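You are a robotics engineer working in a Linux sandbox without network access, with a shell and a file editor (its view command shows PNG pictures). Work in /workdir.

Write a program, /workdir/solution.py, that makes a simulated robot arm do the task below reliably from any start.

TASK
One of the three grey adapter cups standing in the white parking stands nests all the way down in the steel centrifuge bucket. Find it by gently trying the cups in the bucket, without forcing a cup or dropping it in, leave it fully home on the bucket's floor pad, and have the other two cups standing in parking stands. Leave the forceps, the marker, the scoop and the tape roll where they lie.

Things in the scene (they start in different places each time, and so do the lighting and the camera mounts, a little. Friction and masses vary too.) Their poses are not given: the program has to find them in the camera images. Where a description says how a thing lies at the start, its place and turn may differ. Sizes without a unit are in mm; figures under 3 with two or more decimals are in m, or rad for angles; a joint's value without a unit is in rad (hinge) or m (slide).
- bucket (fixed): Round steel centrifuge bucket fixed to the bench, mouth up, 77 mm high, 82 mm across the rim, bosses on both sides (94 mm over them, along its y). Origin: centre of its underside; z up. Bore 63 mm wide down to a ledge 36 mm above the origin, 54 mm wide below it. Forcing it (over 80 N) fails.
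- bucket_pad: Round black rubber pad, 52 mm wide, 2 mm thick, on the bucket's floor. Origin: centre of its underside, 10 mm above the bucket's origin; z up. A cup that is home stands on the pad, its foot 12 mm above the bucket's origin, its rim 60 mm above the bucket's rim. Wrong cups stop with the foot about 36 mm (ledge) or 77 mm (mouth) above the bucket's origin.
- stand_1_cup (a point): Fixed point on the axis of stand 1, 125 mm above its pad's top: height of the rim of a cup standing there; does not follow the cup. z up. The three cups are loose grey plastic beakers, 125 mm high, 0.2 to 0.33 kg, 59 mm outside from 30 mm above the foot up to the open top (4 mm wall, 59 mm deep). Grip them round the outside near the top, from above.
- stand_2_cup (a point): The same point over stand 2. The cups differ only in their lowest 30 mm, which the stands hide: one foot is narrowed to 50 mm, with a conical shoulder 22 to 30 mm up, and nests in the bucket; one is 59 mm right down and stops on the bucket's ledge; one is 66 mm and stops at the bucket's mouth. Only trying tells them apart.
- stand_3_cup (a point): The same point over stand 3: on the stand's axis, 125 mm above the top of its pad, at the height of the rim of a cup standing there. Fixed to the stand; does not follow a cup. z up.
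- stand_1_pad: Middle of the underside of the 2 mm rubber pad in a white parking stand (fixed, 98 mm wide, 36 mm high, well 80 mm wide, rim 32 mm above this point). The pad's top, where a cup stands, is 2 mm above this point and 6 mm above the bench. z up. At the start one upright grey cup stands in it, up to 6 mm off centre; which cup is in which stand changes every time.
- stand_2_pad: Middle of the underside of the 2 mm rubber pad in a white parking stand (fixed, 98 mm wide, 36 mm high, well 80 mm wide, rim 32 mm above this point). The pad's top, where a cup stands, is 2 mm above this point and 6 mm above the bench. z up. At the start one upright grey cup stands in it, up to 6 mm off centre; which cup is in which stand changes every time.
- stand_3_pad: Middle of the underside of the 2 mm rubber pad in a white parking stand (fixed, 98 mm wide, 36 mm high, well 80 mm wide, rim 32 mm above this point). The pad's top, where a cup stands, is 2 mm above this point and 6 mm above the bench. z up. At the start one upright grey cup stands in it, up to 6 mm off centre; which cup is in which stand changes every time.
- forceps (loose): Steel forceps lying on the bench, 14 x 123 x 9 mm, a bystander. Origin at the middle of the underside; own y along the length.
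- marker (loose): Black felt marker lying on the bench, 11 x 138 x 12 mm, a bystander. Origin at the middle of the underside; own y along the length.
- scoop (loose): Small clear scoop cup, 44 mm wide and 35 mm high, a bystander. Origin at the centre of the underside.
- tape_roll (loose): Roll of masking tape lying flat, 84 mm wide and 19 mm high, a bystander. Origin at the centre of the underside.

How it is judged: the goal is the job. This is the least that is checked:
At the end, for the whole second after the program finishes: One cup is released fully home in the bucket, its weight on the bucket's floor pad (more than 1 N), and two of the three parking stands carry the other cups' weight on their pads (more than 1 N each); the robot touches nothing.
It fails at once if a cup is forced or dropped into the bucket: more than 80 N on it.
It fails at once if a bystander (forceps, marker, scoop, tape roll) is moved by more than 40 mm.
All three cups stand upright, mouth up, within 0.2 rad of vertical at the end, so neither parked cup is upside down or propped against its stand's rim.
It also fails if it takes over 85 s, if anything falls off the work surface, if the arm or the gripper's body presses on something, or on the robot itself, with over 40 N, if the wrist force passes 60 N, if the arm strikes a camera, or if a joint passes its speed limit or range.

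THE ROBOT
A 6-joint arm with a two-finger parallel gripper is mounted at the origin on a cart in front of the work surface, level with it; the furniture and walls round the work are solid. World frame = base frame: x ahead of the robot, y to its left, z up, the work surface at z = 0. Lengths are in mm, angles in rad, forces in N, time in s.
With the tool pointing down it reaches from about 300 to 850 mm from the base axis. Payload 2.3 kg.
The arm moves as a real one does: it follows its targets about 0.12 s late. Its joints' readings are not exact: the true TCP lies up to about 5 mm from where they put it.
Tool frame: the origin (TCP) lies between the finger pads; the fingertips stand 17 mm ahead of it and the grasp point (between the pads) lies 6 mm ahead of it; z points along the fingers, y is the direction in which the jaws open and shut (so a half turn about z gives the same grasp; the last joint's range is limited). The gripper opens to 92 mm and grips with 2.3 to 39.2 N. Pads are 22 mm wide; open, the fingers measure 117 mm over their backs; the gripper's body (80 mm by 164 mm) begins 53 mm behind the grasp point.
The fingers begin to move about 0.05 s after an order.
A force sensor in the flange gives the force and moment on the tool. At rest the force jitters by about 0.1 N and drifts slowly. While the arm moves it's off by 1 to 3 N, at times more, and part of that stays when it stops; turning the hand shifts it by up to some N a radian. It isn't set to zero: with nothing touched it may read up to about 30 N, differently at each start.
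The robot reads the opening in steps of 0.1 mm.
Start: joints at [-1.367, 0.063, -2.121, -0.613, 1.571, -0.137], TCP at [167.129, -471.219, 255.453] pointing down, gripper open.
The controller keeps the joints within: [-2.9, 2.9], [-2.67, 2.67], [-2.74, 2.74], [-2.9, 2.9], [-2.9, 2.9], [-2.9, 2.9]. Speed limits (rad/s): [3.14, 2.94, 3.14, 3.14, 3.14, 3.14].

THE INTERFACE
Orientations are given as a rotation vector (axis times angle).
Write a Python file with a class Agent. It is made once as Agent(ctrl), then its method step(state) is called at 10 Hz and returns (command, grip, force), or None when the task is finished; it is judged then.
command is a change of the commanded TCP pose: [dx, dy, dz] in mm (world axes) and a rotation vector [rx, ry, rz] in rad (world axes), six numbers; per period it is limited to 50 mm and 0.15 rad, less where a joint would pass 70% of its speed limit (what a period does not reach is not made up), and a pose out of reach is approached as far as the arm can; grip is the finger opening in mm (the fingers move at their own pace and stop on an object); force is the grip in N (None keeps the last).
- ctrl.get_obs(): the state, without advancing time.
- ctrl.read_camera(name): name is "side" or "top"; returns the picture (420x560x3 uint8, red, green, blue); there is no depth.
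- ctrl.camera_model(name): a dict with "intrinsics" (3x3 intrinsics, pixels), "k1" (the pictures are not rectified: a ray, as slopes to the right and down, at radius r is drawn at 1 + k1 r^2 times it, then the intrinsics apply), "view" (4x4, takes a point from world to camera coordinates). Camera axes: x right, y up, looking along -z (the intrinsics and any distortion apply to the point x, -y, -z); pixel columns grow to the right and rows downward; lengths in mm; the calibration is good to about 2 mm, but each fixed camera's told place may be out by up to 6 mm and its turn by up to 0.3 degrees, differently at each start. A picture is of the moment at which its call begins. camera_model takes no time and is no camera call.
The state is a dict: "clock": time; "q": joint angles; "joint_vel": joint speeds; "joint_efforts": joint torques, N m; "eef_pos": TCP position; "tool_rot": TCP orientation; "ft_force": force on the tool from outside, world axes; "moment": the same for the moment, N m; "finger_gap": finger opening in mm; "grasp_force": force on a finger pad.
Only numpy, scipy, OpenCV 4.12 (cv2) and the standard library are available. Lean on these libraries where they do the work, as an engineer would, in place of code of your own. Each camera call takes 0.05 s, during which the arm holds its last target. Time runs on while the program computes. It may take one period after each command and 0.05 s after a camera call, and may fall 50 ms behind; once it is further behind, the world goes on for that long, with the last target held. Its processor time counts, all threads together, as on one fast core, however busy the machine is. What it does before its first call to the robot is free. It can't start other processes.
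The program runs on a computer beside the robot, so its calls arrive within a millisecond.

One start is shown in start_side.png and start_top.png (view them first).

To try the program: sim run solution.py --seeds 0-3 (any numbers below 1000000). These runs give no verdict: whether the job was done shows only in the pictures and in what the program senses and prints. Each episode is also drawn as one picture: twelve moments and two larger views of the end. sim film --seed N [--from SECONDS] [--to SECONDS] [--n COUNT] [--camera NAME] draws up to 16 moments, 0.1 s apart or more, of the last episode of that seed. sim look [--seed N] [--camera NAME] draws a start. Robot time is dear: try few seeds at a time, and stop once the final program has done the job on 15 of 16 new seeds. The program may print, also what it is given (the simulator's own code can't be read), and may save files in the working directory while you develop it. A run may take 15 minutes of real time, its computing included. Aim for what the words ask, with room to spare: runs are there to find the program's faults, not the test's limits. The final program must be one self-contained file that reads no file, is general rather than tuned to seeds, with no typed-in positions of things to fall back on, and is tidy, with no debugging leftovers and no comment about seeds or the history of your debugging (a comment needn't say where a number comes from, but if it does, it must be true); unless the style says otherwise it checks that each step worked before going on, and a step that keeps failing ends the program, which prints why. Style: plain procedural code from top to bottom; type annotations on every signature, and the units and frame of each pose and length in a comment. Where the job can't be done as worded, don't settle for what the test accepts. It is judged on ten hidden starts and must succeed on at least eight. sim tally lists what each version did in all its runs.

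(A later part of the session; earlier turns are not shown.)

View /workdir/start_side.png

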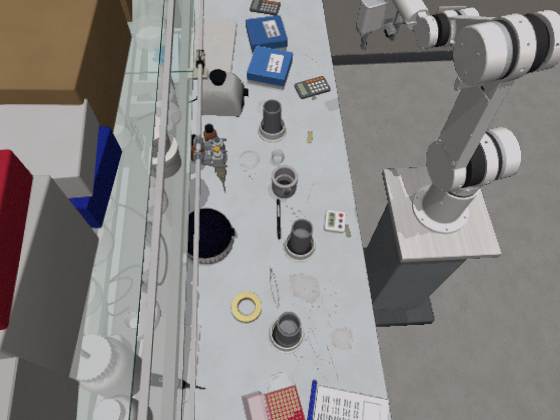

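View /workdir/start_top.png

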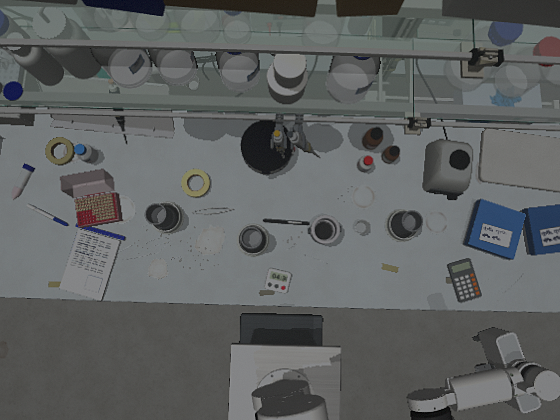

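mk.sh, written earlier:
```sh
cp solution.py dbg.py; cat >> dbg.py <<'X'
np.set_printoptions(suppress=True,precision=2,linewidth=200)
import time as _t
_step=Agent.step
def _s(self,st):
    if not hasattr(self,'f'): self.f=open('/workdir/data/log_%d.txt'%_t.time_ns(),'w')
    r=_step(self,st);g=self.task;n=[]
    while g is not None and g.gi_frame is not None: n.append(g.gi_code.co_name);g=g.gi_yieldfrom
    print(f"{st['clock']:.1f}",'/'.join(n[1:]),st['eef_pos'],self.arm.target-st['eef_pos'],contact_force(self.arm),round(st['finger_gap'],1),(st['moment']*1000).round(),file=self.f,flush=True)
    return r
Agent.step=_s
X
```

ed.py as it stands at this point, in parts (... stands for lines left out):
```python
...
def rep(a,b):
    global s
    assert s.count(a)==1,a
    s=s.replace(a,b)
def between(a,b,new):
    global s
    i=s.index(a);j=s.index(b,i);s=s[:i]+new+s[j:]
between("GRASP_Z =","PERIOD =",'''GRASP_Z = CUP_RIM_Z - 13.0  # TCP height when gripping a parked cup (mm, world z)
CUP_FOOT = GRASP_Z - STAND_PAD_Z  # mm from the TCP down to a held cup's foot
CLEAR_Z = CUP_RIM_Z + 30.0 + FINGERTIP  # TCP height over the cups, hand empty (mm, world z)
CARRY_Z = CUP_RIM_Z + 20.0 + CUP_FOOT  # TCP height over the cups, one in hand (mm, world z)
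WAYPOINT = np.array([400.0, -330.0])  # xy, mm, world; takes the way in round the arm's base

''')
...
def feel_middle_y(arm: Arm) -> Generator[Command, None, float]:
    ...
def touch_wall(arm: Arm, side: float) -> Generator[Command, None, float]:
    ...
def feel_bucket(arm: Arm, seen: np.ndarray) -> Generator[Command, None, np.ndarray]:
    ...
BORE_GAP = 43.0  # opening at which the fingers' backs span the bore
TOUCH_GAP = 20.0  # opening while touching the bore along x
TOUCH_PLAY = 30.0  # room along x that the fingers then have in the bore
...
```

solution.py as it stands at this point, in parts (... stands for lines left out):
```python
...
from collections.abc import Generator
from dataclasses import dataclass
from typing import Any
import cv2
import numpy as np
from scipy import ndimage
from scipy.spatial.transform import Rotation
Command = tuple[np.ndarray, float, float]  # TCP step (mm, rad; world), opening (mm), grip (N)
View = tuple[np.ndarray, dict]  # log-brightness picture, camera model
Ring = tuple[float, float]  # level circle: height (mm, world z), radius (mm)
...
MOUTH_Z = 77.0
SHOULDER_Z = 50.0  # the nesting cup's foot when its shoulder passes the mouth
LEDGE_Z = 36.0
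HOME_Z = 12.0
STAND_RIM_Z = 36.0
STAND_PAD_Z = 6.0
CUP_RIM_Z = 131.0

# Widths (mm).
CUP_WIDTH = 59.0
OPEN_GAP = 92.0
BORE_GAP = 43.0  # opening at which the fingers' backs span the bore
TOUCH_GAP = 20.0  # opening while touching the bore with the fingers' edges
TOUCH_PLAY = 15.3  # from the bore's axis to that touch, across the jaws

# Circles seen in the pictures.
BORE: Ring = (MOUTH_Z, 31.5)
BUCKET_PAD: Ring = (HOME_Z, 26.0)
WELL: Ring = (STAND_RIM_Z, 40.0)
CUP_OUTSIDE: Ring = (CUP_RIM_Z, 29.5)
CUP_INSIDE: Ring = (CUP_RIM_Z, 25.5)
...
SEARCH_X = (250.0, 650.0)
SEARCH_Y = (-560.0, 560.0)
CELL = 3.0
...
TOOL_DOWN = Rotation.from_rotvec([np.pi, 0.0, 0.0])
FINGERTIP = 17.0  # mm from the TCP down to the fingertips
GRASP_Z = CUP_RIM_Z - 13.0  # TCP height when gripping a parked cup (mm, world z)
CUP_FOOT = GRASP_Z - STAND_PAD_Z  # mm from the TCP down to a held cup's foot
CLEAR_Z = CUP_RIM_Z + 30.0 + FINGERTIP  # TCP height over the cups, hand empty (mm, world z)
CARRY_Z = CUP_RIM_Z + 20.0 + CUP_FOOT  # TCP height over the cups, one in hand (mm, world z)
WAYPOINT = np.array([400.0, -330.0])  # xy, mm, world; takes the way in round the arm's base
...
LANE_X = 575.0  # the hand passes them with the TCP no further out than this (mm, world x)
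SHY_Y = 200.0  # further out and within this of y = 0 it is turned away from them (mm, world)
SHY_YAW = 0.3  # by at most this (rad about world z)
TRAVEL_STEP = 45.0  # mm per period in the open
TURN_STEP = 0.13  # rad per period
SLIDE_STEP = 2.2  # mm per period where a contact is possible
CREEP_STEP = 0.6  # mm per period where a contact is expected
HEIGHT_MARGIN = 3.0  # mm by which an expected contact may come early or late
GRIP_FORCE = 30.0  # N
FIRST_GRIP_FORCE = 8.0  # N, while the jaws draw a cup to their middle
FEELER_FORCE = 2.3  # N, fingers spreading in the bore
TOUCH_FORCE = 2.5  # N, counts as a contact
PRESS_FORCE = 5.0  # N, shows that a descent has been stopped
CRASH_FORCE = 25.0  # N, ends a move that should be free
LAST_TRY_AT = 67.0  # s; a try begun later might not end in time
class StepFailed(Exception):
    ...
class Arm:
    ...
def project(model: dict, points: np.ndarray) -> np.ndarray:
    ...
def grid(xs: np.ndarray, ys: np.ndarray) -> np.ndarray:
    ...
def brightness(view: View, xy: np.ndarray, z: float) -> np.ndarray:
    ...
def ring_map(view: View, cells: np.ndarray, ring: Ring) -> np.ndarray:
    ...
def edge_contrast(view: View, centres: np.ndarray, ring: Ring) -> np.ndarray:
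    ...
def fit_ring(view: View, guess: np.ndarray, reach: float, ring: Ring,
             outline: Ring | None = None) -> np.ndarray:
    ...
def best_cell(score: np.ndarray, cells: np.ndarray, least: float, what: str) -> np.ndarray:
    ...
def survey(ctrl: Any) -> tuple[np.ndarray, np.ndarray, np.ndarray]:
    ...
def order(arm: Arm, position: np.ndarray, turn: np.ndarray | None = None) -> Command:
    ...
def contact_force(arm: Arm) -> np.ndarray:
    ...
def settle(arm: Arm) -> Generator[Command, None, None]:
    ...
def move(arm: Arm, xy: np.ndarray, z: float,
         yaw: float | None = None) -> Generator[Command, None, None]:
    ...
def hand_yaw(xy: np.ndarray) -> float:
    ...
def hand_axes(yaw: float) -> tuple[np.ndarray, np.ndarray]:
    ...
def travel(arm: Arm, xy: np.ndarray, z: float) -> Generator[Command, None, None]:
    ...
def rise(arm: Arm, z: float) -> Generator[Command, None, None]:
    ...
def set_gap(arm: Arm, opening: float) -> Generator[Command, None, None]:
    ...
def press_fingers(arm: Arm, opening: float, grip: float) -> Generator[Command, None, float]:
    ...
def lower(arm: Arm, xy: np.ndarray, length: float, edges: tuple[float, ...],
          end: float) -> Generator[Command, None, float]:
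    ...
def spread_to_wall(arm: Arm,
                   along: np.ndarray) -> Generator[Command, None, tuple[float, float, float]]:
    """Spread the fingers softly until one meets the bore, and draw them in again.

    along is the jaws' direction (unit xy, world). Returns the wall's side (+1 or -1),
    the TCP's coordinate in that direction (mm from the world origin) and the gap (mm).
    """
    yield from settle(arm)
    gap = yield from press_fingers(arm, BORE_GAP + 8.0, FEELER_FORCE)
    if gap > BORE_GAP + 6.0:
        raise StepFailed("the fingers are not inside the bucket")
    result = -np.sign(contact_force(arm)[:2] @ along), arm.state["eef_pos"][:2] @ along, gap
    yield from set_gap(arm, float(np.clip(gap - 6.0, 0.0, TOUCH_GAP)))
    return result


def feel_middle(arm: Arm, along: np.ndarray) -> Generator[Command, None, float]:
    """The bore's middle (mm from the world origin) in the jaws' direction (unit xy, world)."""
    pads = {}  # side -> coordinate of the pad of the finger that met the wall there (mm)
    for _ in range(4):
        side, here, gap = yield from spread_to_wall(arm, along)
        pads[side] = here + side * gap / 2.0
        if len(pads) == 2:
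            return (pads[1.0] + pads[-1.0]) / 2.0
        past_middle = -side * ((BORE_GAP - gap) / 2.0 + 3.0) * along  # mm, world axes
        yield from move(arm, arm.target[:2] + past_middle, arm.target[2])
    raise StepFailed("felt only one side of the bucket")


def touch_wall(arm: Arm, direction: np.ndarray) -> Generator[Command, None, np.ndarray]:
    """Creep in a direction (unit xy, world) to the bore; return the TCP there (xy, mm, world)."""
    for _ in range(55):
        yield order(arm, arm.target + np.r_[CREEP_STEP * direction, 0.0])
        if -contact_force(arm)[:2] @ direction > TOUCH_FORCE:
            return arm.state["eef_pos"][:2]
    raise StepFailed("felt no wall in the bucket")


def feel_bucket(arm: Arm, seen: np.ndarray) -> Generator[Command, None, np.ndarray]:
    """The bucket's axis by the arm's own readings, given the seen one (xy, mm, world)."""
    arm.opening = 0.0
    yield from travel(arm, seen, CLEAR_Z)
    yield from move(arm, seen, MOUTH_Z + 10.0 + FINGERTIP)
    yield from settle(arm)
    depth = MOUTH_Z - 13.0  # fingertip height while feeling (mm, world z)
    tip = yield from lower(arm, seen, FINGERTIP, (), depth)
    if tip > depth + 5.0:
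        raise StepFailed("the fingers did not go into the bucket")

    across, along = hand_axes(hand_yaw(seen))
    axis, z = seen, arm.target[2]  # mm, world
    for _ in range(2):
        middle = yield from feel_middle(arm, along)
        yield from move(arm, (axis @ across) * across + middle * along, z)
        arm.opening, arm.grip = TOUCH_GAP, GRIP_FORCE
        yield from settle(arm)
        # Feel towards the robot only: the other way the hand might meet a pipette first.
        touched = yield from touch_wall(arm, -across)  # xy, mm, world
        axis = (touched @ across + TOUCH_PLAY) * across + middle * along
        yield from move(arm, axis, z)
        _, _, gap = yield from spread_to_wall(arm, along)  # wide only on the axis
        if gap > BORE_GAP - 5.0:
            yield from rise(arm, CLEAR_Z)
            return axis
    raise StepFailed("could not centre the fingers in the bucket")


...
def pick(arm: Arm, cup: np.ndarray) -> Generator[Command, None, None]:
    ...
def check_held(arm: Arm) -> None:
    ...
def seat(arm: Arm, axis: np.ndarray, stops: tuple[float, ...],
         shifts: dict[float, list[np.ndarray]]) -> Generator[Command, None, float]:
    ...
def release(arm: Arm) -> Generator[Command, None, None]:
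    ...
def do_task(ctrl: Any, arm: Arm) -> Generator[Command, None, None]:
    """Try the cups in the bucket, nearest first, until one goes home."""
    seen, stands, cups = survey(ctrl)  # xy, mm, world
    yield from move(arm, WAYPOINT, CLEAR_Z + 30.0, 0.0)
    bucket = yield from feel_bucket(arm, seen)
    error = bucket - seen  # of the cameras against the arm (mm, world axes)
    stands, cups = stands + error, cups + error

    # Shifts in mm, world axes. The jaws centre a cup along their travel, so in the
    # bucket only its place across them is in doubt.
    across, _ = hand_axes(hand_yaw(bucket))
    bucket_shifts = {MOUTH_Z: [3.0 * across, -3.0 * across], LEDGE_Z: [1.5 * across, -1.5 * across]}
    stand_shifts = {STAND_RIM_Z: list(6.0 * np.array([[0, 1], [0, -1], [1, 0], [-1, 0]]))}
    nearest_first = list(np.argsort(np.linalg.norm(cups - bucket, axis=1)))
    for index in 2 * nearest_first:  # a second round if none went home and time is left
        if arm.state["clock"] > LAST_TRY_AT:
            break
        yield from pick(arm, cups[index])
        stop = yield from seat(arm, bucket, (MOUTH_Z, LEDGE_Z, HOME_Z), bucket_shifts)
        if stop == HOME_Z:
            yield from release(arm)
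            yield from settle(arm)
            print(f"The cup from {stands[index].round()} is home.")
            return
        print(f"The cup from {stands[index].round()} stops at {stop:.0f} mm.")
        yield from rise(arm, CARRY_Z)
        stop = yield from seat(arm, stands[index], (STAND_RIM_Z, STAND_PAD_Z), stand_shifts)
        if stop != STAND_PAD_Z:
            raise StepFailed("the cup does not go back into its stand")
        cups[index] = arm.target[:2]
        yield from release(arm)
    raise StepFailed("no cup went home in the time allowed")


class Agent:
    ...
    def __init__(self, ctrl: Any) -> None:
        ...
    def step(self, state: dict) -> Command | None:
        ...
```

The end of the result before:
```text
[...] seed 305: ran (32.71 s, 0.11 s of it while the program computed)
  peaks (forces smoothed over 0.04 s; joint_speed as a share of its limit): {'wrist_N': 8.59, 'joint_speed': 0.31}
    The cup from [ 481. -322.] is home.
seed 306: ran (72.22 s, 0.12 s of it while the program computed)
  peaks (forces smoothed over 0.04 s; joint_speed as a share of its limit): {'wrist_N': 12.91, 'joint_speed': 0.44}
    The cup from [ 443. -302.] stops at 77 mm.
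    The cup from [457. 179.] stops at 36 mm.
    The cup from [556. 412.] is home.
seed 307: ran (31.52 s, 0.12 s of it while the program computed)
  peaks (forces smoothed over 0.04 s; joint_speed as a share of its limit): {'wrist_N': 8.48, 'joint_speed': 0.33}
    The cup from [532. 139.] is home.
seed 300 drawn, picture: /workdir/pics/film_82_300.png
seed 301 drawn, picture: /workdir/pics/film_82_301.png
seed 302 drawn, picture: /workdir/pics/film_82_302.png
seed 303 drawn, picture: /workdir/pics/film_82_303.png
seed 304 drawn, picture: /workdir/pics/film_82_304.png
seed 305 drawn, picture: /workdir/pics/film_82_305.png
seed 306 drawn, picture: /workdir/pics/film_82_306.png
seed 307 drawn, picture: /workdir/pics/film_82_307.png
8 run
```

```bash
cd /workdir; sim run solution.py --seeds 308-315 | grep -v -e printed -e drawn; cat > ends.py <<'E'
import cv2,glob,numpy as np
for k in (0,1):
    T=[]
    for s in range(300+8*k,308+8*k):
        im=cv2.imread(glob.glob(f'pics/film_*_{s}.png')[-1])
        side=im[675+40:675+420,600+190:600+430];st=cv2.resize(im[20:210,95:215],(240,380),interpolation=cv2.INTER_CUBIC)
        t=np.hstack([st,side]);cv2.putText(t,str(s),(5,20),0,.7,(0,0,255),2);T.append(t)
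    cv2.imwrite(f'pics/ends{k}.png',np.vstack([np.hstack(T[:4]),np.hstack(T[4:])]))
E
python3 ends.py; sim tally
```

View /workdir/pics/ends0.png

View /workdir/pics/ends1.png

```text
seed 308: ran (29.86 s, 0.16 s of it while the program computed)
  peaks (forces smoothed over 0.04 s; joint_speed as a share of its limit): {'wrist_N': 10.78, 'joint_speed': 0.4}
    The cup from [ 419. -317.] is home.
seed 309: stopped at 7.60 s: the force at the wrist passed 60 N (7.6 s, 0.12 s of it while the program computed)
  peaks (forces smoothed over 0.04 s; joint_speed as a share of its limit): {'wrist_N': 67.93, 'joint_speed': 0.35}
seed 310: ran (53.38 s, 0.08 s of it while the program computed)
  peaks (forces smoothed over 0.04 s; joint_speed as a share of its limit): {'wrist_N': 11.62, 'joint_speed': 0.46}
    The cup from [ 490. -381.] stops at 36 mm.
    The cup from [474. 162.] is home.
seed 311: ran (72.67 s, 0.17 s of it while the program computed)
  peaks (forces smoothed over 0.04 s; joint_speed as a share of its limit): {'wrist_N': 14.25, 'joint_speed': 0.47}
    The cup from [388. 174.] stops at 36 mm.
    The cup from [ 531. -267.] stops at 77 mm.
    The cup from [387. 426.] is home.
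seed 312: ran (30.89 s, 0.19 s of it while the program computed)
  peaks (forces smoothed over 0.04 s; joint_speed as a share of its limit): {'wrist_N': 7.17, 'joint_speed': 0.41}
    The cup from [473.  21.] is home.
seed 313: ran (73.98 s, 0.08 s of it while the program computed)
  peaks (forces smoothed over 0.04 s; joint_speed as a share of its limit): {'wrist_N': 9.72, 'joint_speed': 0.35}
    The cup from [ 536. -210.] stops at 77 mm.
    The cup from [528.  32.] stops at 36 mm.
    The cup from [613. 237.] is home.
seed 314: ran (52.43 s, 0.12 s of it while the program computed)
  peaks (forces smoothed over 0.04 s; joint_speed as a share of its limit): {'wrist_N': 11.01, 'joint_speed': 0.36}
    The cup from [ 499. -357.] stops at 36 mm.
    The cup from [506. 113.] is home.
seed 315: ran (70.64 s, 0.14 s of it while the program computed)
  peaks (forces smoothed over 0.04 s; joint_speed as a share of its limit): {'wrist_N': 10.02, 'joint_speed': 0.4}
    The cup from [538. 345.] stops at 36 mm.
    The cup from [ 464. -124.] stops at 77 mm.
    The cup from [ 427. -335.] is home.
8 run
version 1, grab.py: 12 runs, on seeds 0-11; peak wrist force 0 N, highest fall 0 mm
version 2, e1.py: 1 runs, on seeds 1; peak wrist force 14 N, highest fall 0 mm
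version 3, e2.py: 1 runs, on seeds 1; peak wrist force 30 N, highest fall 0 mm
version 4, dbg.py: 2 runs, on seeds 0-1; peak wrist force 10 N, highest fall 0 mm
version 5, dbg.py: 4 runs, on seeds 5-8; peak wrist force 26 N, highest fall 0 mm
version 6, dbg.py: 4 runs, on seeds 9-12; peak wrist force 21 N, highest fall 0 mm
version 7, solution.py: 4 runs, on seeds 100-103; peak wrist force 18 N, highest fall 0 mm
version 8, grab.py: 40 runs, on seeds 200-239; peak wrist force 0 N, highest fall 0 mm
version 9, dbg.py: 1 runs, on seeds 234; peak wrist force 73 N, highest fall 0 mm
version 10, dbg.py: 2 runs, on seeds 231,234; peak wrist force 15 N, highest fall 0 mm
version 11, dbg.py: 3 runs, on seeds 9,234,238; peak wrist force 9 N, highest fall 0 mm
version 12, solution.py as it stands: 16 runs, on seeds 300-315; peak wrist force 68 N, highest fall 0 mm
```

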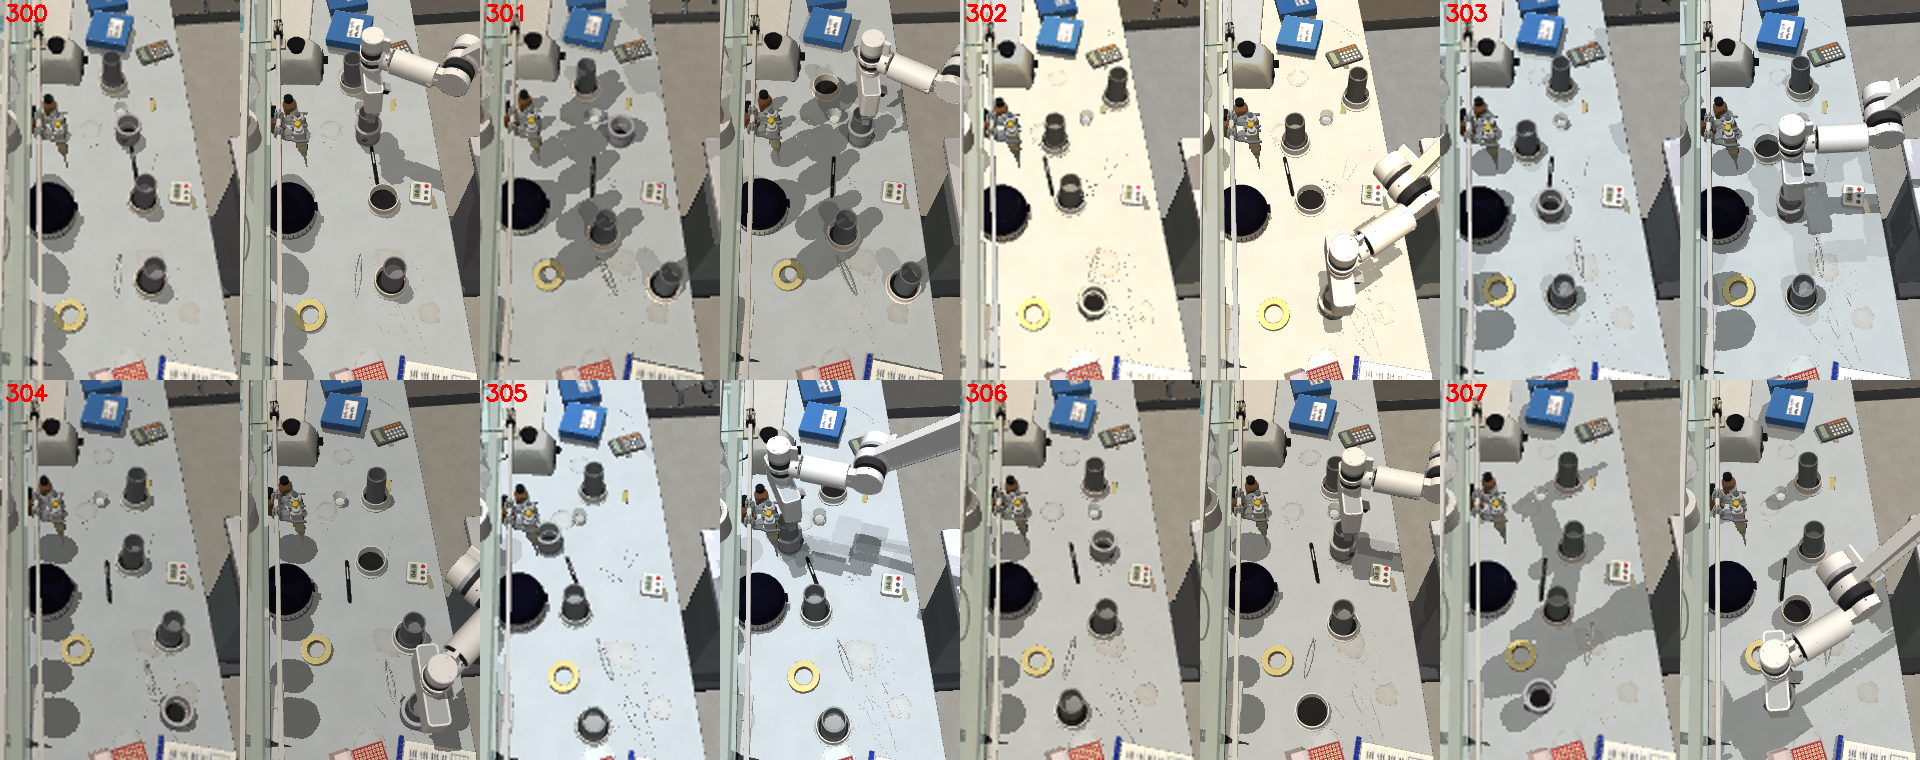

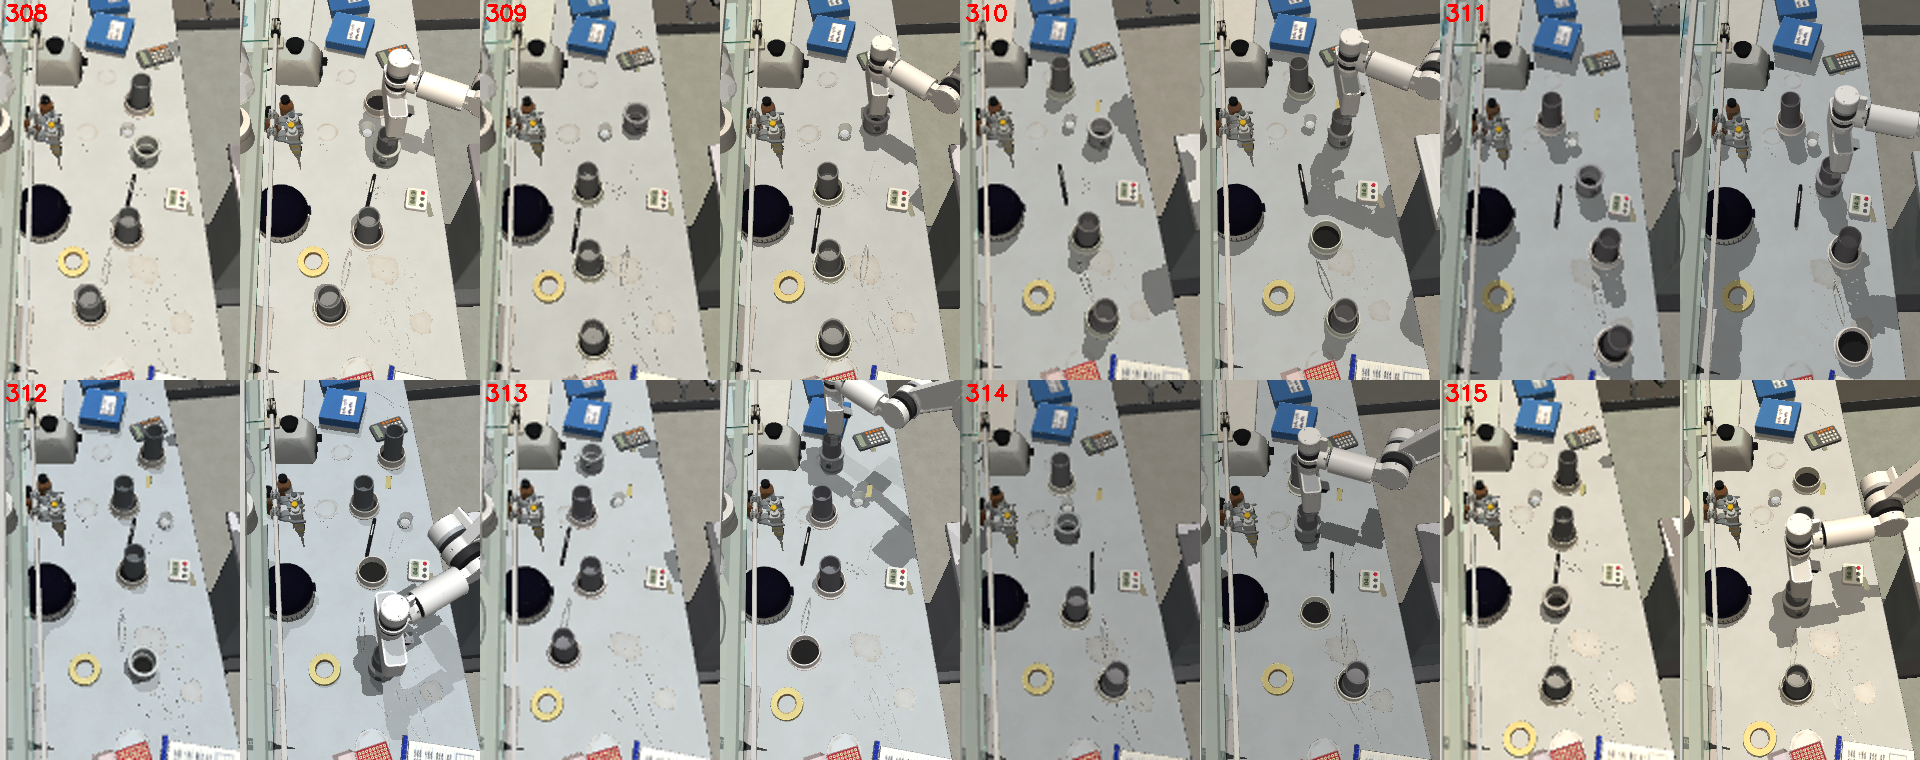

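```bash
cd /workdir; cp solution.py v12.py; sh mk.sh; rm -f data/log_*; sim run dbg.py --seeds 309; awk '$1>2.0' data/log_* | sed 's/feel_bucket//;s/feel_middle//'| cut -c1-150
```

```text
seed 309: stopped at 7.60 s: the force at the wrist passed 60 N (7.6 s, 0.12 s of it while the program computed)
  peaks (forces smoothed over 0.04 s; joint_speed as a share of its limit): {'wrist_N': 67.93, 'joint_speed': 0.35}
seed 309 drawn, picture: /workdir/pics/film_91_309.png
1 run
2.1 /travel/move [ 395.42 -298.18  198.73] [ -8.01  50.52 -16.57] [ 2.86 -2.64  0.75] 51.6 [-39. -51.  -3.]
2.2 /travel/move [ 391.01 -272.79  190.48] [ -5.23  35.76 -11.65] [ 2.26 -2.51 -0.35] 38.6 [ 18. -27.  -7.]
2.3 /travel/move [ 386.85 -250.76  183.23] [-1.48 16.39 -5.23] [ 2.37 -2.39  0.05] 25.5 [ 50. -21.   7.]
2.4 /move [ 384.81 -238.49  179.33] [ 0.56  4.11 -6.45] [ 2.65 -2.37  0.25] 12.3 [ 38. -15.   4.]
2.5 /move [ 385.65 -235.72  178.97] [ -0.27   1.35 -24.58] [ 2.27 -2.77  0.61] 2.1 [  9. -26.   9.]
2.6 /move [ 387.82 -237.25  176.45] [ -2.45   2.87 -48.84] [ 2.71 -2.06  2.19] 0.5 [ -4. -20.  -2.]
2.7 /move [ 389.02 -238.26  161.87] [ -3.64   3.88 -52.76] [ 2.35 -1.81  1.68] 0.5 [ 10. -28.  -3.]
2.8 /move [ 387.56 -237.04  135.2 ] [ -2.18   2.66 -31.2 ] [ 1.99 -1.95  0.4 ] 0.5 [ -8. -32.   6.]
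2.9 /settle [ 384.49 -234.46  110.5 ] [ 0.89  0.09 -6.5 ] [ 3.4  -1.92 -0.55] 0.5 [  3. -26.   3.]
3.0 /settle [ 383.59 -233.7   100.7 ] [ 1.78 -0.67  3.3 ] [ 3.46 -2.13  0.16] 0.5 [  0. -33.   2.]
3.1 /settle [ 385.15 -235.01  103.15] [0.22 0.63 0.85] [ 2.2  -2.09  0.44] 0.5 [ -1. -33.   6.]
3.2 /settle [ 386.44 -236.09  106.87] [-1.07  1.72 -2.87] [ 2.92 -2.66  0.58] 0.5 [  0. -32.   1.]
3.3 /settle [ 386.63 -236.17  107.42] [-1.25  1.79 -3.42] [ 3.02 -2.32 -0.13] 0.5 [ -5. -33.  18.]
3.4 /settle [ 386.25 -235.67  106.6 ] [-0.87  1.3  -2.6 ] [ 3.09 -2.31  0.18] 0.5 [  2. -33.  -5.]
3.5 /settle [ 385.84 -235.22  105.58] [-0.47  0.84 -1.58] [ 2.3  -2.36  0.41] 0.5 [ -2. -27.   6.]
3.6 /settle [ 385.66 -235.01  105.01] [-0.28  0.63 -1.01] [ 2.57 -2.54  0.1 ] 0.5 [ -5. -38.   4.]
3.7 /settle [ 385.6  -234.93  104.8 ] [-0.22  0.56 -0.8 ] [ 2.85 -2.43  0.  ] 0.5 [ -6. -37.   2.]
3.8 /lower [ 385.56 -234.89  104.72] [-0.19  0.51 -2.2 ] [0. 0. 0.] 0.5 [ -4. -37.  -4.]
3.9 /lower [ 385.65 -234.91  104.62] [-0.28  0.53 -4.3 ] [-0.4  -0.04  0.41] 0.5 [  3. -25.   3.]
4.0 /lower [ 385.65 -234.66  103.14] [-0.27  0.29 -5.02] [ 0.01 -0.28 -0.24] 0.5 [ -5. -30.  11.]
4.1 /lower [ 385.21 -234.21  100.17] [ 0.17 -0.16 -4.25] [-0.2  -0.37  0.1 ] 0.5 [ -2. -29.   6.]
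4.2 /lower [ 385.11 -234.13   97.6 ] [ 0.27 -0.25 -3.88] [0.06 0.33 0.03] 0.5 [ -1. -28.  -1.]
4.3 /lower [ 385.21 -234.22   95.56] [ 0.17 -0.16 -4.04] [0.21 0.79 0.53] 0.5 [  4. -30.  -5.]
4.4 /lower [ 385.28 -234.28   93.57] [ 0.09 -0.1  -4.25] [0.06 0.13 0.95] 0.5 [  1. -36.   8.]
4.5 /lower [ 385.3  -234.29   91.45] [ 0.08 -0.09 -4.33] [ 0.16 -0.01  0.5 ] 0.5 [ -4. -39.   9.]
4.6 /lower [ 385.3  -234.29   89.25] [ 0.08 -0.09 -4.33] [-0.22  0.18  0.61] 0.5 [  4. -27.   3.]
4.7 /lower [ 385.3  -234.29   87.05] [ 0.08 -0.09 -4.34] [0.31 0.28 0.27] 0.5 [  1. -40.  -1.]
4.8 /lower [ 385.3  -234.29   84.86] [ 0.07 -0.08 -4.34] [ 0.14 -0.5   0.56] 0.5 [ -0. -30.   2.]
4.9 //spread_to_wall/settle [ 385.3  -234.29   82.67] [ 0.07 -0.08 -2.15] [-0.32  0.25  0.59] 0.5 [  2. -26.  -0.]
5.0 //spread_to_wall/settle [ 385.16 -234.17   80.5 ] [ 0.21 -0.2   0.02] [-0.09  0.75  0.24] 0.5 [ -2. -31.  -8.]
5.1 //spread_to_wall/settle [ 385.02 -234.05   79.73] [ 0.36 -0.32  0.79] [ 0.29 -0.1   0.43] 0.5 [ -4. -19.   6.]
5.2 //spread_to_wall/settle [ 385.12 -234.14   79.88] [ 0.26 -0.24  0.64] [0.29 0.41 0.19] 0.5 [ -4. -37.  14.]
5.3 //spread_to_wall/press_fingers [ 385.19 -234.19   80.07] [0. 0. 0.] [0. 0. 0.] 0.5 [ -0. -41.  -5.]
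5.4 //spread_to_wall/press_fingers [ 385.25 -234.24   80.24] [-0.06  0.05 -0.17] [-0.13  0.1  -0.29] 3.3 [ -2. -36.   5.]
5.5 //spread_to_wall/press_fingers [ 385.27 -234.26   80.3 ] [-0.08  0.07 -0.23] [-0.08  0.27 -0.17] 14.6 [ -3. -26.  -0.]
5.6 //spread_to_wall/press_fingers [ 385.17 -234.57   80.39] [ 0.02  0.38 -0.32] [-0.06 -4.12 -1.35] 26.4 [-745.   -9.  -40.]
5.7 //spread_to_wall/press_fingers [ 385.02 -234.84   80.48] [ 0.16  0.64 -0.41] [-0.2  -3.96 -1.5 ] 27.3 [-872.   72.  -52.]
5.8 //spread_to_wall/set_gap [ 385.02 -234.84   80.48] [ 0.16  0.65 -0.42] [-0.06 -3.92 -1.85] 27.3 [-884.   76.  -43.]
5.9 //spread_to_wall/set_gap [ 385.02 -234.84   80.48] [ 0.16  0.65 -0.42] [-0.13 -4.26 -1.94] 27.3 [-882.   68.  -52.]
6.0 //spread_to_wall/set_gap [ 385.02 -234.84   80.48] [ 0.16  0.65 -0.42] [-0.27 -4.24 -1.71] 27.3 [-886.   67.  -50.]
6.1 //move [ 385.3  -234.43   80.45] [-0.11 -5.18 -0.38] [-0.05  0.38 -1.01] 22.9 [ 17. -42.  -8.]
6.2 //move [ 385.14 -234.55   80.34] [  0.05 -10.48  -0.27] [ 0.12  0.73 -1.  ] 20.4 [ 18. -44.   7.]
6.3 //spread_to_wall/settle [ 384.85 -237.97   80.33] [ 0.33 -7.06 -0.26] [-0.49  0.94 -0.69] 20.0 [ 16. -28. -10.]
6.4 //spread_to_wall/settle [ 385.64 -243.45   80.81] [-0.45 -1.58 -0.74] [-3.47  4.7   1.12] 19.0 [782. 544. -10.]
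6.5 //spread_to_wall/settle [ 385.57 -244.85   80.59] [-0.38 -0.18 -0.52] [-0.87  4.52  3.94] 16.2 [785. 204.  23.]
6.6 //spread_to_wall/settle [ 385.56 -244.84   80.57] [-0.38 -0.19 -0.5 ] [-1.69  5.08  3.87] 16.3 [792. 274.  24.]
6.7 //spread_to_wall/press_fingers [ 385.56 -244.84   80.57] [0. 0. 0.] [0. 0. 0.] 16.3 [790. 291.  20.]
6.8 //spread_to_wall/press_fingers [ 385.56 -244.84   80.57] [0. 0. 0.] [-0.08 -0.4  -0.05] 16.3 [785. 282.  19.]
6.9 //spread_to_wall/set_gap [ 385.49 -244.79   80.46] [ 0.07 -0.05  0.11] [ 0.77 -0.23 -0.39] 16.5 [792. 148.  33.]
7.0 //spread_to_wall/set_gap [ 385.38 -244.77   80.27] [ 0.18 -0.07  0.3 ] [ 1.07 -0.22 -1.07] 16.7 [811.  87.  34.]
7.1 //spread_to_wall/set_gap [ 385.25 -244.81   80.13] [ 0.31 -0.03  0.44] [ 1.52 -0.52 -1.49] 17.0 [822.   7.  49.]
7.2 //spread_to_wall/set_gap [ 385.03 -245.12   80.1 ] [0.53 0.28 0.47] [ 1.63 -5.22 -3.79] 15.9 [-13. -45.  10.]
7.3 //move [ 384.85 -245.7    80.18] [ 0.71 -7.27  0.39] [ 1.37 -5.09 -4.44] 11.2 [-10. -40.  -1.]
7.4 //move [ 384.68 -246.73   80.1 ] [  0.89 -14.37   0.47] [ 1.47 -4.99 -3.73] 10.6 [ 30. -25.  -2.]
7.5 //spread_to_wall/settle [ 384.69 -252.17   79.84] [ 0.88 -8.93  0.72] [-3.44 -0.14 -0.08] 3.4 [842. 630.  10.]
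```

```bash
cd /workdir; cat > ed6.py <<'E'
exec(open('ed.py').read().split('between("GRASP_Z')[0])
between("TOUCH_GAP =","\n# Circles","TOUCH_PLAY = 19.5  # how far the shut fingers can go from the bore's axis, across the jaws\n")
rep("meets the bore, and draw them in again.","meets the bore, and shut them again.")
rep("set_gap(arm, float(np.clip(gap - 6.0, 0.0, TOUCH_GAP)))","set_gap(arm, 0.0)")
between("def feel_middle","def touch_wall",'''def feel_chord(arm: Arm, along: np.ndarray) -> Generator[Command, None, tuple[float, float]]:
    """Feel both walls of the bore in the jaws' direction (unit xy, world).

    Returns the coordinate midway between them (mm from the world origin) and the gap (mm)
    that the fingers could reach there.
    """
    pads = {}  # side -> coordinate of the pad of the finger that met the wall there (mm)
    for _ in range(5):
        side, here, gap = yield from spread_to_wall(arm, along)
        pads[side] = here + side * gap / 2.0
        if len(pads) == 2:
            return (pads[1.0] + pads[-1.0]) / 2.0, pads[1.0] - pads[-1.0]
        # Step just past the middle, but only into room that the free finger has swept.
        step = min((BORE_GAP - gap) / 2.0 + 3.0, 0.35 * gap)  # mm
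        yield from move(arm, arm.target[:2] - side * step * along, arm.target[2])
    raise StepFailed("felt only one side of the bucket")


''')
rep("for _ in range(55):","for _ in range(65):")
between("    axis, z = seen, arm.target[2]","        yield from settle(arm)\n        # Feel",'''    axis, z = arm.target[:2], arm.target[2]  # mm, world
    for _ in range(2):
        middle, width = yield from feel_chord(arm, along)
        head_start = max(width / 4.0 - 2.0, 0.0)  # mm; a wide chord lies far from the wall
        yield from move(arm, (axis @ across - head_start) * across + middle * along, z)
        arm.grip = GRIP_FORCE
''')
rep("gap > BORE_GAP - 5.0","gap > BORE_GAP - 4.0")
open('solution.py','w').write(s)
rep("        axis = (touched @ across + TOUCH_PLAY)","""        yield from move(arm, touched+30*across, z)
        yield from settle(arm)
        t2 = yield from touch_wall(arm, across)
        P=(t2-touched)@across/2
        print('width',width,'play',P,'err',(t2+touched)/2-seen)
        axis = (touched @ across + P)""")
rep("        if gap > BORE_GAP - 4.0:","        print('gap',gap)\n        if gap > BORE_GAP - 4.0:")
rep("    error = bucket - seen","    return\n    error = bucket - seen")
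open('cal.py','w').write(s)
E
python3 ed6.py; sim run cal.py --seeds 309 | grep -v drawn; sim run cal.py --seeds 0-1| grep -v drawn; sim run cal.py --seeds 9| grep -v drawn
```

```text
seed 309: ran (19.42 s, 0.12 s of it while the program computed)
  peaks (forces smoothed over 0.04 s; joint_speed as a share of its limit): {'wrist_N': 7.93, 'joint_speed': 0.37}
  printed:
    width 31.913056585580534 play 19.93542440910457 err [-10.1529784   -2.51921541]
    gap 42.333999999999996
1 run
seed 0: ran (18.6 s, 0.1 s of it while the program computed)
  peaks (forces smoothed over 0.04 s; joint_speed as a share of its limit): {'wrist_N': 8.51, 'joint_speed': 0.39}
  printed:
    width 42.609107900593074 play 19.927835089554947 err [-0.02167532 -6.80914383]
    gap 42.456
seed 1: ran (17.9 s, 0.1 s of it while the program computed)
  peaks (forces smoothed over 0.04 s; joint_speed as a share of its limit): {'wrist_N': 8.34, 'joint_speed': 0.27}
  printed:
    width 42.670548291777635 play 19.992793621880622 err [ 0.05544022 -5.39043613]
    gap 42.09
2 run
seed 9: ran (21.32 s, 0.12 s of it while the program computed)
  peaks (forces smoothed over 0.04 s; joint_speed as a share of its limit): {'wrist_N': 6.09, 'joint_speed': 0.25}
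  printed:
    width 37.62551897168689 play 20.035471027034703 err [-6.5056253  -9.24746188]
    gap 42.09
1 run
```

```bash
cd /workdir; sed -i 's/TOUCH_PLAY = 19.5/TOUCH_PLAY = 20.0/' solution.py; sim run solution.py --seeds 309 | grep -v -e printed -e drawn; sim run solution.py --seeds 400-407 | grep -v -e printed -e drawn
```

```text
seed 309: ran (32.22 s, 0.12 s of it while the program computed)
  peaks (forces smoothed over 0.04 s; joint_speed as a share of its limit): {'wrist_N': 14.18, 'joint_speed': 0.37}
    The cup from [534.  -8.] is home.
1 run
seed 400: ran (30.87 s, 0.07 s of it while the program computed)
  peaks (forces smoothed over 0.04 s; joint_speed as a share of its limit): {'wrist_N': 12.12, 'joint_speed': 0.39}
    The cup from [509. 144.] is home.
seed 401: ran (30.19 s, 0.09 s of it while the program computed)
  peaks (forces smoothed over 0.04 s; joint_speed as a share of its limit): {'wrist_N': 8.96, 'joint_speed': 0.4}
    The cup from [474. -15.] is home.
seed 402: ran (52.13 s, 0.13 s of it while the program computed)
  peaks (forces smoothed over 0.04 s; joint_speed as a share of its limit): {'wrist_N': 9.44, 'joint_speed': 0.41}
    The cup from [458. 194.] stops at 36 mm.
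    The cup from [466. -52.] is home.
seed 403: ran (73.58 s, 0.07 s of it while the program computed)
  peaks (forces smoothed over 0.04 s; joint_speed as a share of its limit): {'wrist_N': 12.71, 'joint_speed': 0.34}
    The cup from [ 598. -132.] stops at 77 mm.
    The cup from [469. 325.] stops at 36 mm.
    The cup from [ 542. -326.] is home.
seed 404: ran (30.2 s, 0.1 s of it while the program computed)
  peaks (forces smoothed over 0.04 s; joint_speed as a share of its limit): {'wrist_N': 7.44, 'joint_speed': 0.34}
    The cup from [514. 124.] is home.
seed 405: ran (54.13 s, 0.13 s of it while the program computed)
  peaks (forces smoothed over 0.04 s; joint_speed as a share of its limit): {'wrist_N': 9.26, 'joint_speed': 0.36}
    The cup from [510.  54.] stops at 36 mm.
    The cup from [ 617. -150.] is home.
seed 406: ran (30.86 s, 0.16 s of it while the program computed)
  peaks (forces smoothed over 0.04 s; joint_speed as a share of its limit): {'wrist_N': 11.3, 'joint_speed': 0.3}
    The cup from [ 563. -134.] is home.
seed 407: ran (74.52 s, 0.12 s of it while the program computed)
  peaks (forces smoothed over 0.04 s; joint_speed as a share of its limit): {'wrist_N': 10.9, 'joint_speed': 0.38}
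    The cup from [492.  87.] stops at 77 mm.
    The cup from [ 473. -153.] stops at 36 mm.
    The cup from [ 520. -373.] is home.
8 run
```

```bash
cd /workdir; sim run solution.py --seeds 408-415 | grep -v -e printed -e drawn; sed -i 's/300+8\*k,308/400+8*k,408/' ends.py; python3 ends.py; sim tally | tail -3; grep -n -i -e dbg -e seed -e 'open(' solution.py; sed -n '/feeling for the bucket$/,/handling the cups/p' solution.py
```

View /workdir/pics/ends0.png

View /workdir/pics/ends1.png

```text
seed 408: ran (49.83 s, 0.12 s of it while the program computed)
  peaks (forces smoothed over 0.04 s; joint_speed as a share of its limit): {'wrist_N': 10.43, 'joint_speed': 0.3}
    The cup from [ 589. -335.] stops at 77 mm.
    The cup from [576. 130.] is home.
seed 409: ran (71.32 s, 0.12 s of it while the program computed)
  peaks (forces smoothed over 0.04 s; joint_speed as a share of its limit): {'wrist_N': 13.92, 'joint_speed': 0.48}
    The cup from [ 404. -129.] stops at 36 mm.
    The cup from [476. 217.] stops at 77 mm.
    The cup from [425. 356.] is home.
seed 410: ran (55.24 s, 0.14 s of it while the program computed)
  peaks (forces smoothed over 0.04 s; joint_speed as a share of its limit): {'wrist_N': 10.22, 'joint_speed': 0.43}
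    The cup from [414. 178.] stops at 36 mm.
    The cup from [558. 294.] is home.
seed 411: ran (47.93 s, 0.13 s of it while the program computed)
  peaks (forces smoothed over 0.04 s; joint_speed as a share of its limit): {'wrist_N': 11.57, 'joint_speed': 0.44}
    The cup from [411. 166.] stops at 77 mm.
    The cup from [ 451. -306.] is home.
seed 412: ran (53.03 s, 0.12 s of it while the program computed)
  peaks (forces smoothed over 0.04 s; joint_speed as a share of its limit): {'wrist_N': 12.29, 'joint_speed': 0.42}
    The cup from [453.  86.] stops at 36 mm.
    The cup from [496. -98.] is home.
seed 413: ran (51.33 s, 0.12 s of it while the program computed)
  peaks (forces smoothed over 0.04 s; joint_speed as a share of its limit): {'wrist_N': 9.75, 'joint_speed': 0.32}
    The cup from [546. -99.] stops at 36 mm.
    The cup from [546. 135.] is home.
seed 414: ran (74.32 s, 0.12 s of it while the program computed)
  peaks (forces smoothed over 0.04 s; joint_speed as a share of its limit): {'wrist_N': 11.81, 'joint_speed': 0.37}
    The cup from [492.  60.] stops at 77 mm.
    The cup from [ 508. -161.] stops at 36 mm.
    The cup from [ 507. -390.] is home.
seed 415: ran (30.52 s, 0.12 s of it while the program computed)
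  peaks (forces smoothed over 0.04 s; joint_speed as a share of its limit): {'wrist_N': 8.61, 'joint_speed': 0.27}
    The cup from [ 506. -378.] is home.
8 run
version 13, dbg.py: 1 runs, on seeds 309; peak wrist force 68 N, highest fall 0 mm
version 14, cal.py: 4 runs, on seeds 0-1,9,309; peak wrist force 8 N, highest fall 0 mm
version 15, solution.py as it stands: 17 runs, on seeds 309,400-415; peak wrist force 14 N, highest fall 0 mm
# ------------------------------------------------------------------------ feeling for the bucket


def spread_to_wall(arm: Arm,
                   along: np.ndarray) -> Generator[Command, None, tuple[float, float, float]]:
    """Spread the fingers softly until one meets the bore, and shut them again.

    along is the jaws' direction (unit xy, world). Returns the wall's side (+1 or -1),
    the TCP's coordinate in that direction (mm from the world origin) and the gap (mm).
    """
    yield from settle(arm)
    gap = yield from press_fingers(arm, BORE_GAP + 8.0, FEELER_FORCE)
    if gap > BORE_GAP + 6.0:
        raise StepFailed("the fingers are not inside the bucket")
    result = -np.sign(contact_force(arm)[:2] @ along), arm.state["eef_pos"][:2] @ along, gap
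    yield from set_gap(arm, 0.0)
    return result


def feel_chord(arm: Arm, along: np.ndarray) -> Generator[Command, None, tuple[float, float]]:
    """Feel both walls of the bore in the jaws' direction (unit xy, world).

    Returns the coordinate midway between them (mm from the world origin) and the gap (mm)
    that the fingers could reach there.
    """
    pads = {}  # side -> coordinate of the pad of the finger that met the wall there (mm)
    for _ in range(5):
        side, here, gap = yield from spread_to_wall(arm, along)
        pads[side] = here + side * gap / 2.0
        if len(pads) == 2:
            return (pads[1.0] + pads[-1.0]) / 2.0, pads[1.0] - pads[-1.0]
        # Step just past the middle, but only into room that the free finger has swept.
        step = min((BORE_GAP - gap) / 2.0 + 3.0, 0.35 * gap)  # mm
        yield from move(arm, arm.target[:2] - side * step * along, arm.target[2])
    raise StepFailed("felt only one side of the bucket")


def touch_wall(arm: Arm, direction: np.ndarray) -> Generator[Command, None, np.ndarray]:
    """Creep in a direction (unit xy, world) to the bore; return the TCP there (xy, mm, world)."""
    for _ in range(65):
        yield order(arm, arm.target + np.r_[CREEP_STEP * direction, 0.0])
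        if -contact_force(arm)[:2] @ direction > TOUCH_FORCE:
            return arm.state["eef_pos"][:2]
    raise StepFailed("felt no wall in the bucket")


def feel_bucket(arm: Arm, seen: np.ndarray) -> Generator[Command, None, np.ndarray]:
    """The bucket's axis by the arm's own readings, given the seen one (xy, mm, world)."""
    arm.opening = 0.0
    yield from travel(arm, seen, CLEAR_Z)
    yield from move(arm, seen, MOUTH_Z + 10.0 + FINGERTIP)
    yield from settle(arm)
    depth = MOUTH_Z - 13.0  # fingertip height while feeling (mm, world z)
    tip = yield from lower(arm, seen, FINGERTIP, (), depth)
    if tip > depth + 5.0:
        raise StepFailed("the fingers did not go into the bucket")

    across, along = hand_axes(hand_yaw(seen))
    axis, z = arm.target[:2], arm.target[2]  # mm, world
    for _ in range(2):
        middle, width = yield from feel_chord(arm, along)
        head_start = max(width / 4.0 - 2.0, 0.0)  # mm; a wide chord lies far from the wall
        yield from move(arm, (axis @ across - head_start) * across + middle * along, z)
        arm.grip = GRIP_FORCE
        yield from settle(arm)
        # Feel towards the robot only: the other way the hand might meet a pipette first.
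        touched = yield from touch_wall(arm, -across)  # xy, mm, world
        axis = (touched @ across + TOUCH_PLAY) * across + middle * along
        yield from move(arm, axis, z)
        _, _, gap = yield from spread_to_wall(arm, along)  # wide only on the axis
        if gap > BORE_GAP - 4.0:
            yield from rise(arm, CLEAR_Z)
            return axis
    raise StepFailed("could not centre the fingers in the bucket")


# ------------------------------------------------------------------------ handling the cups
```

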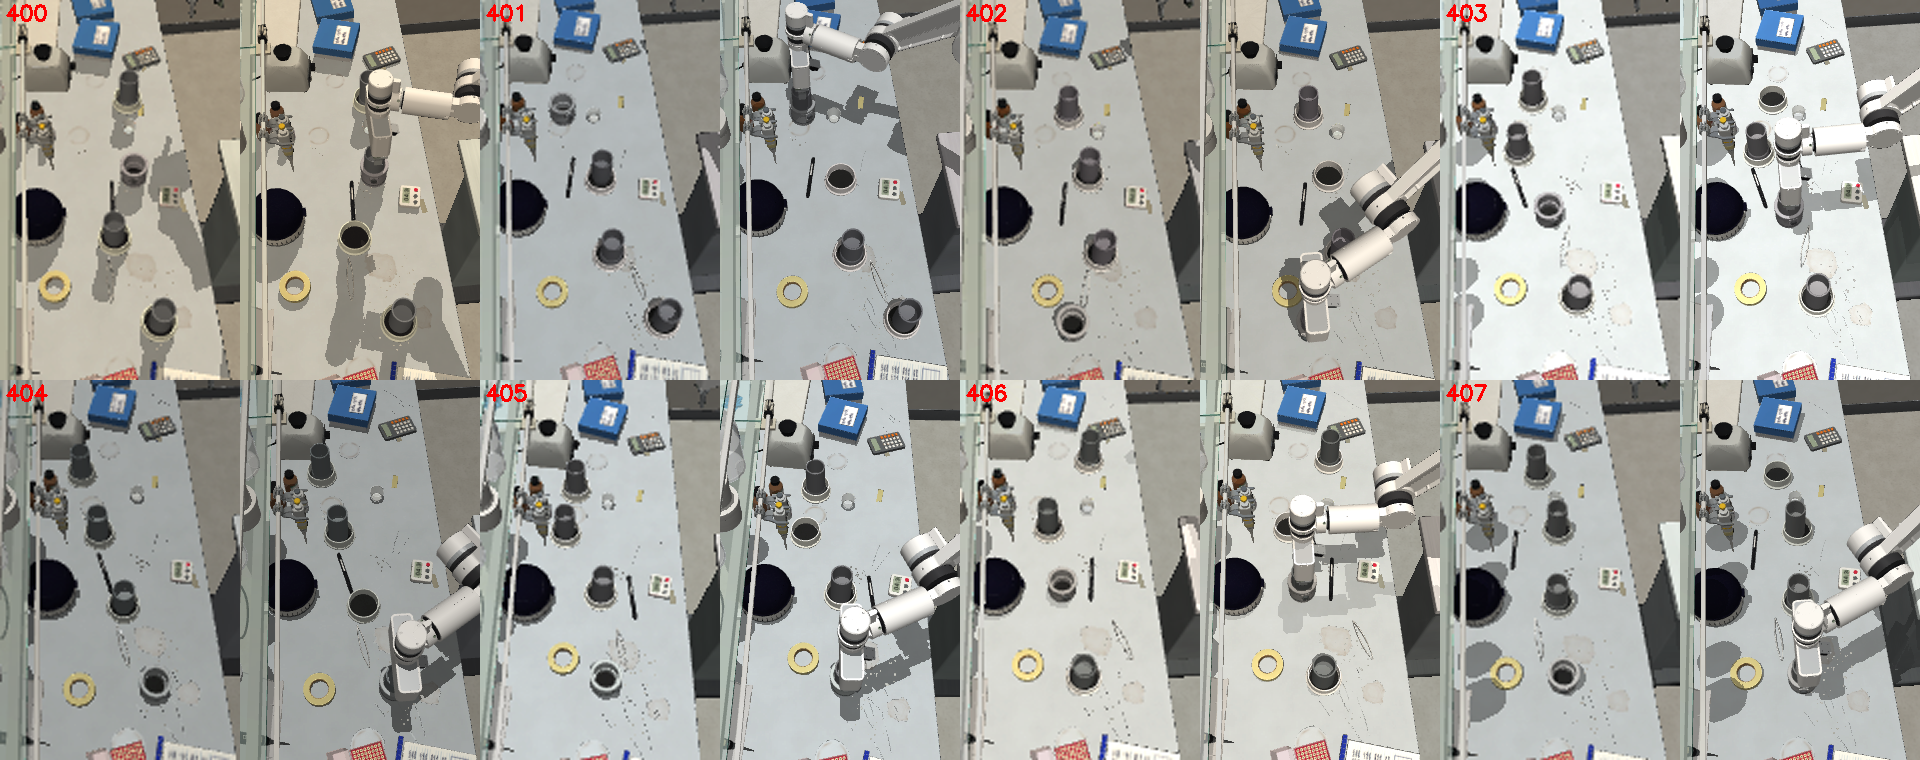

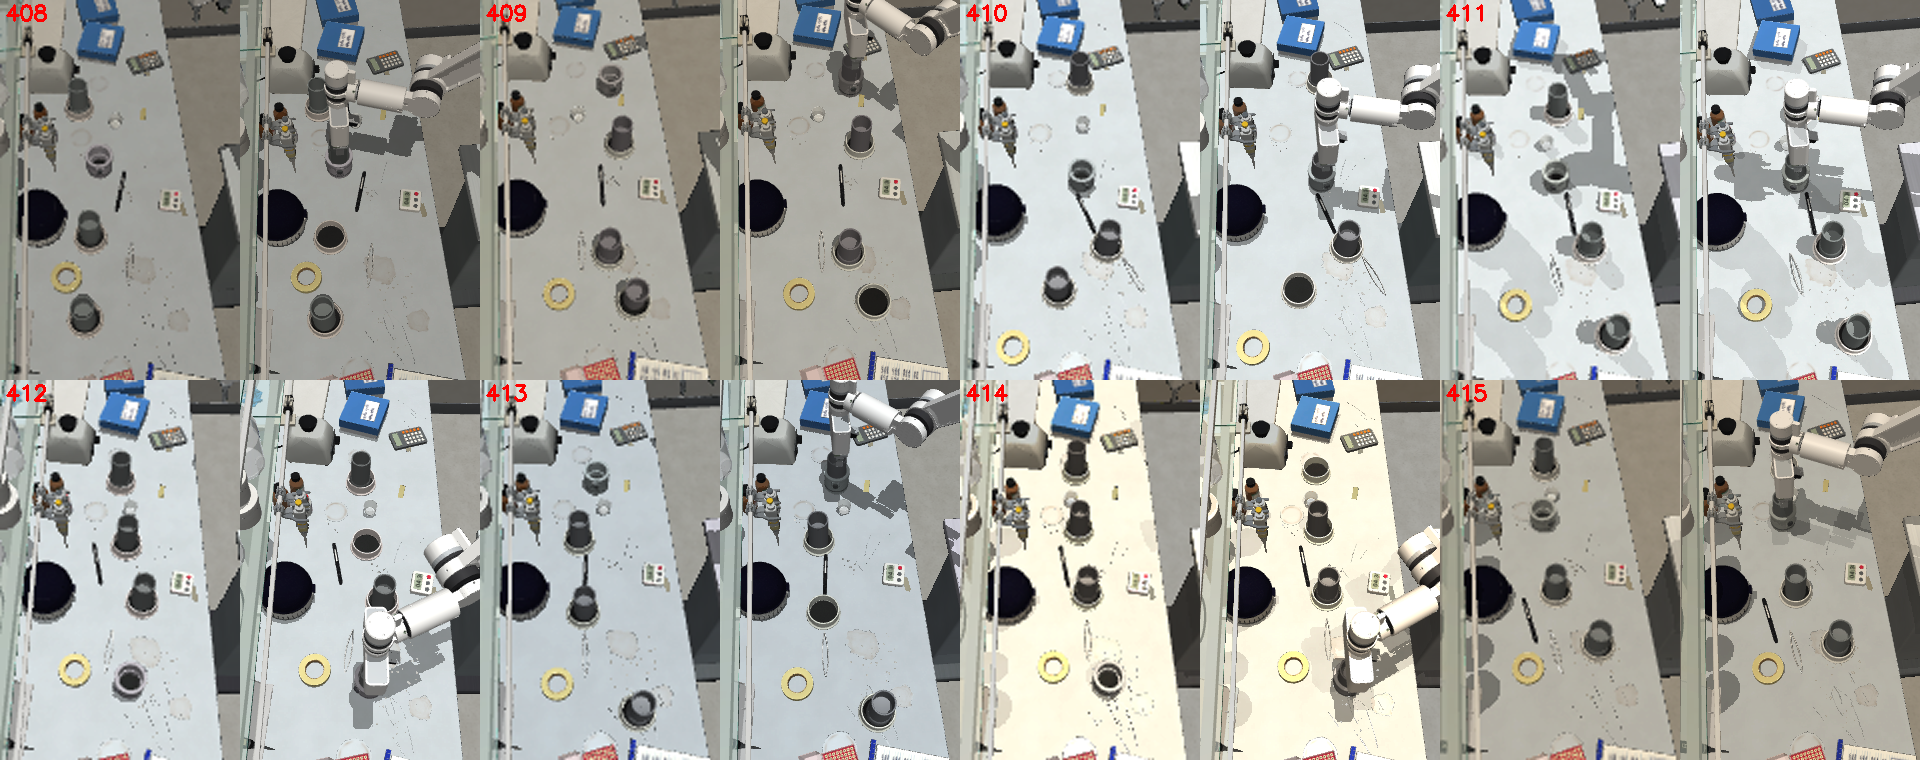

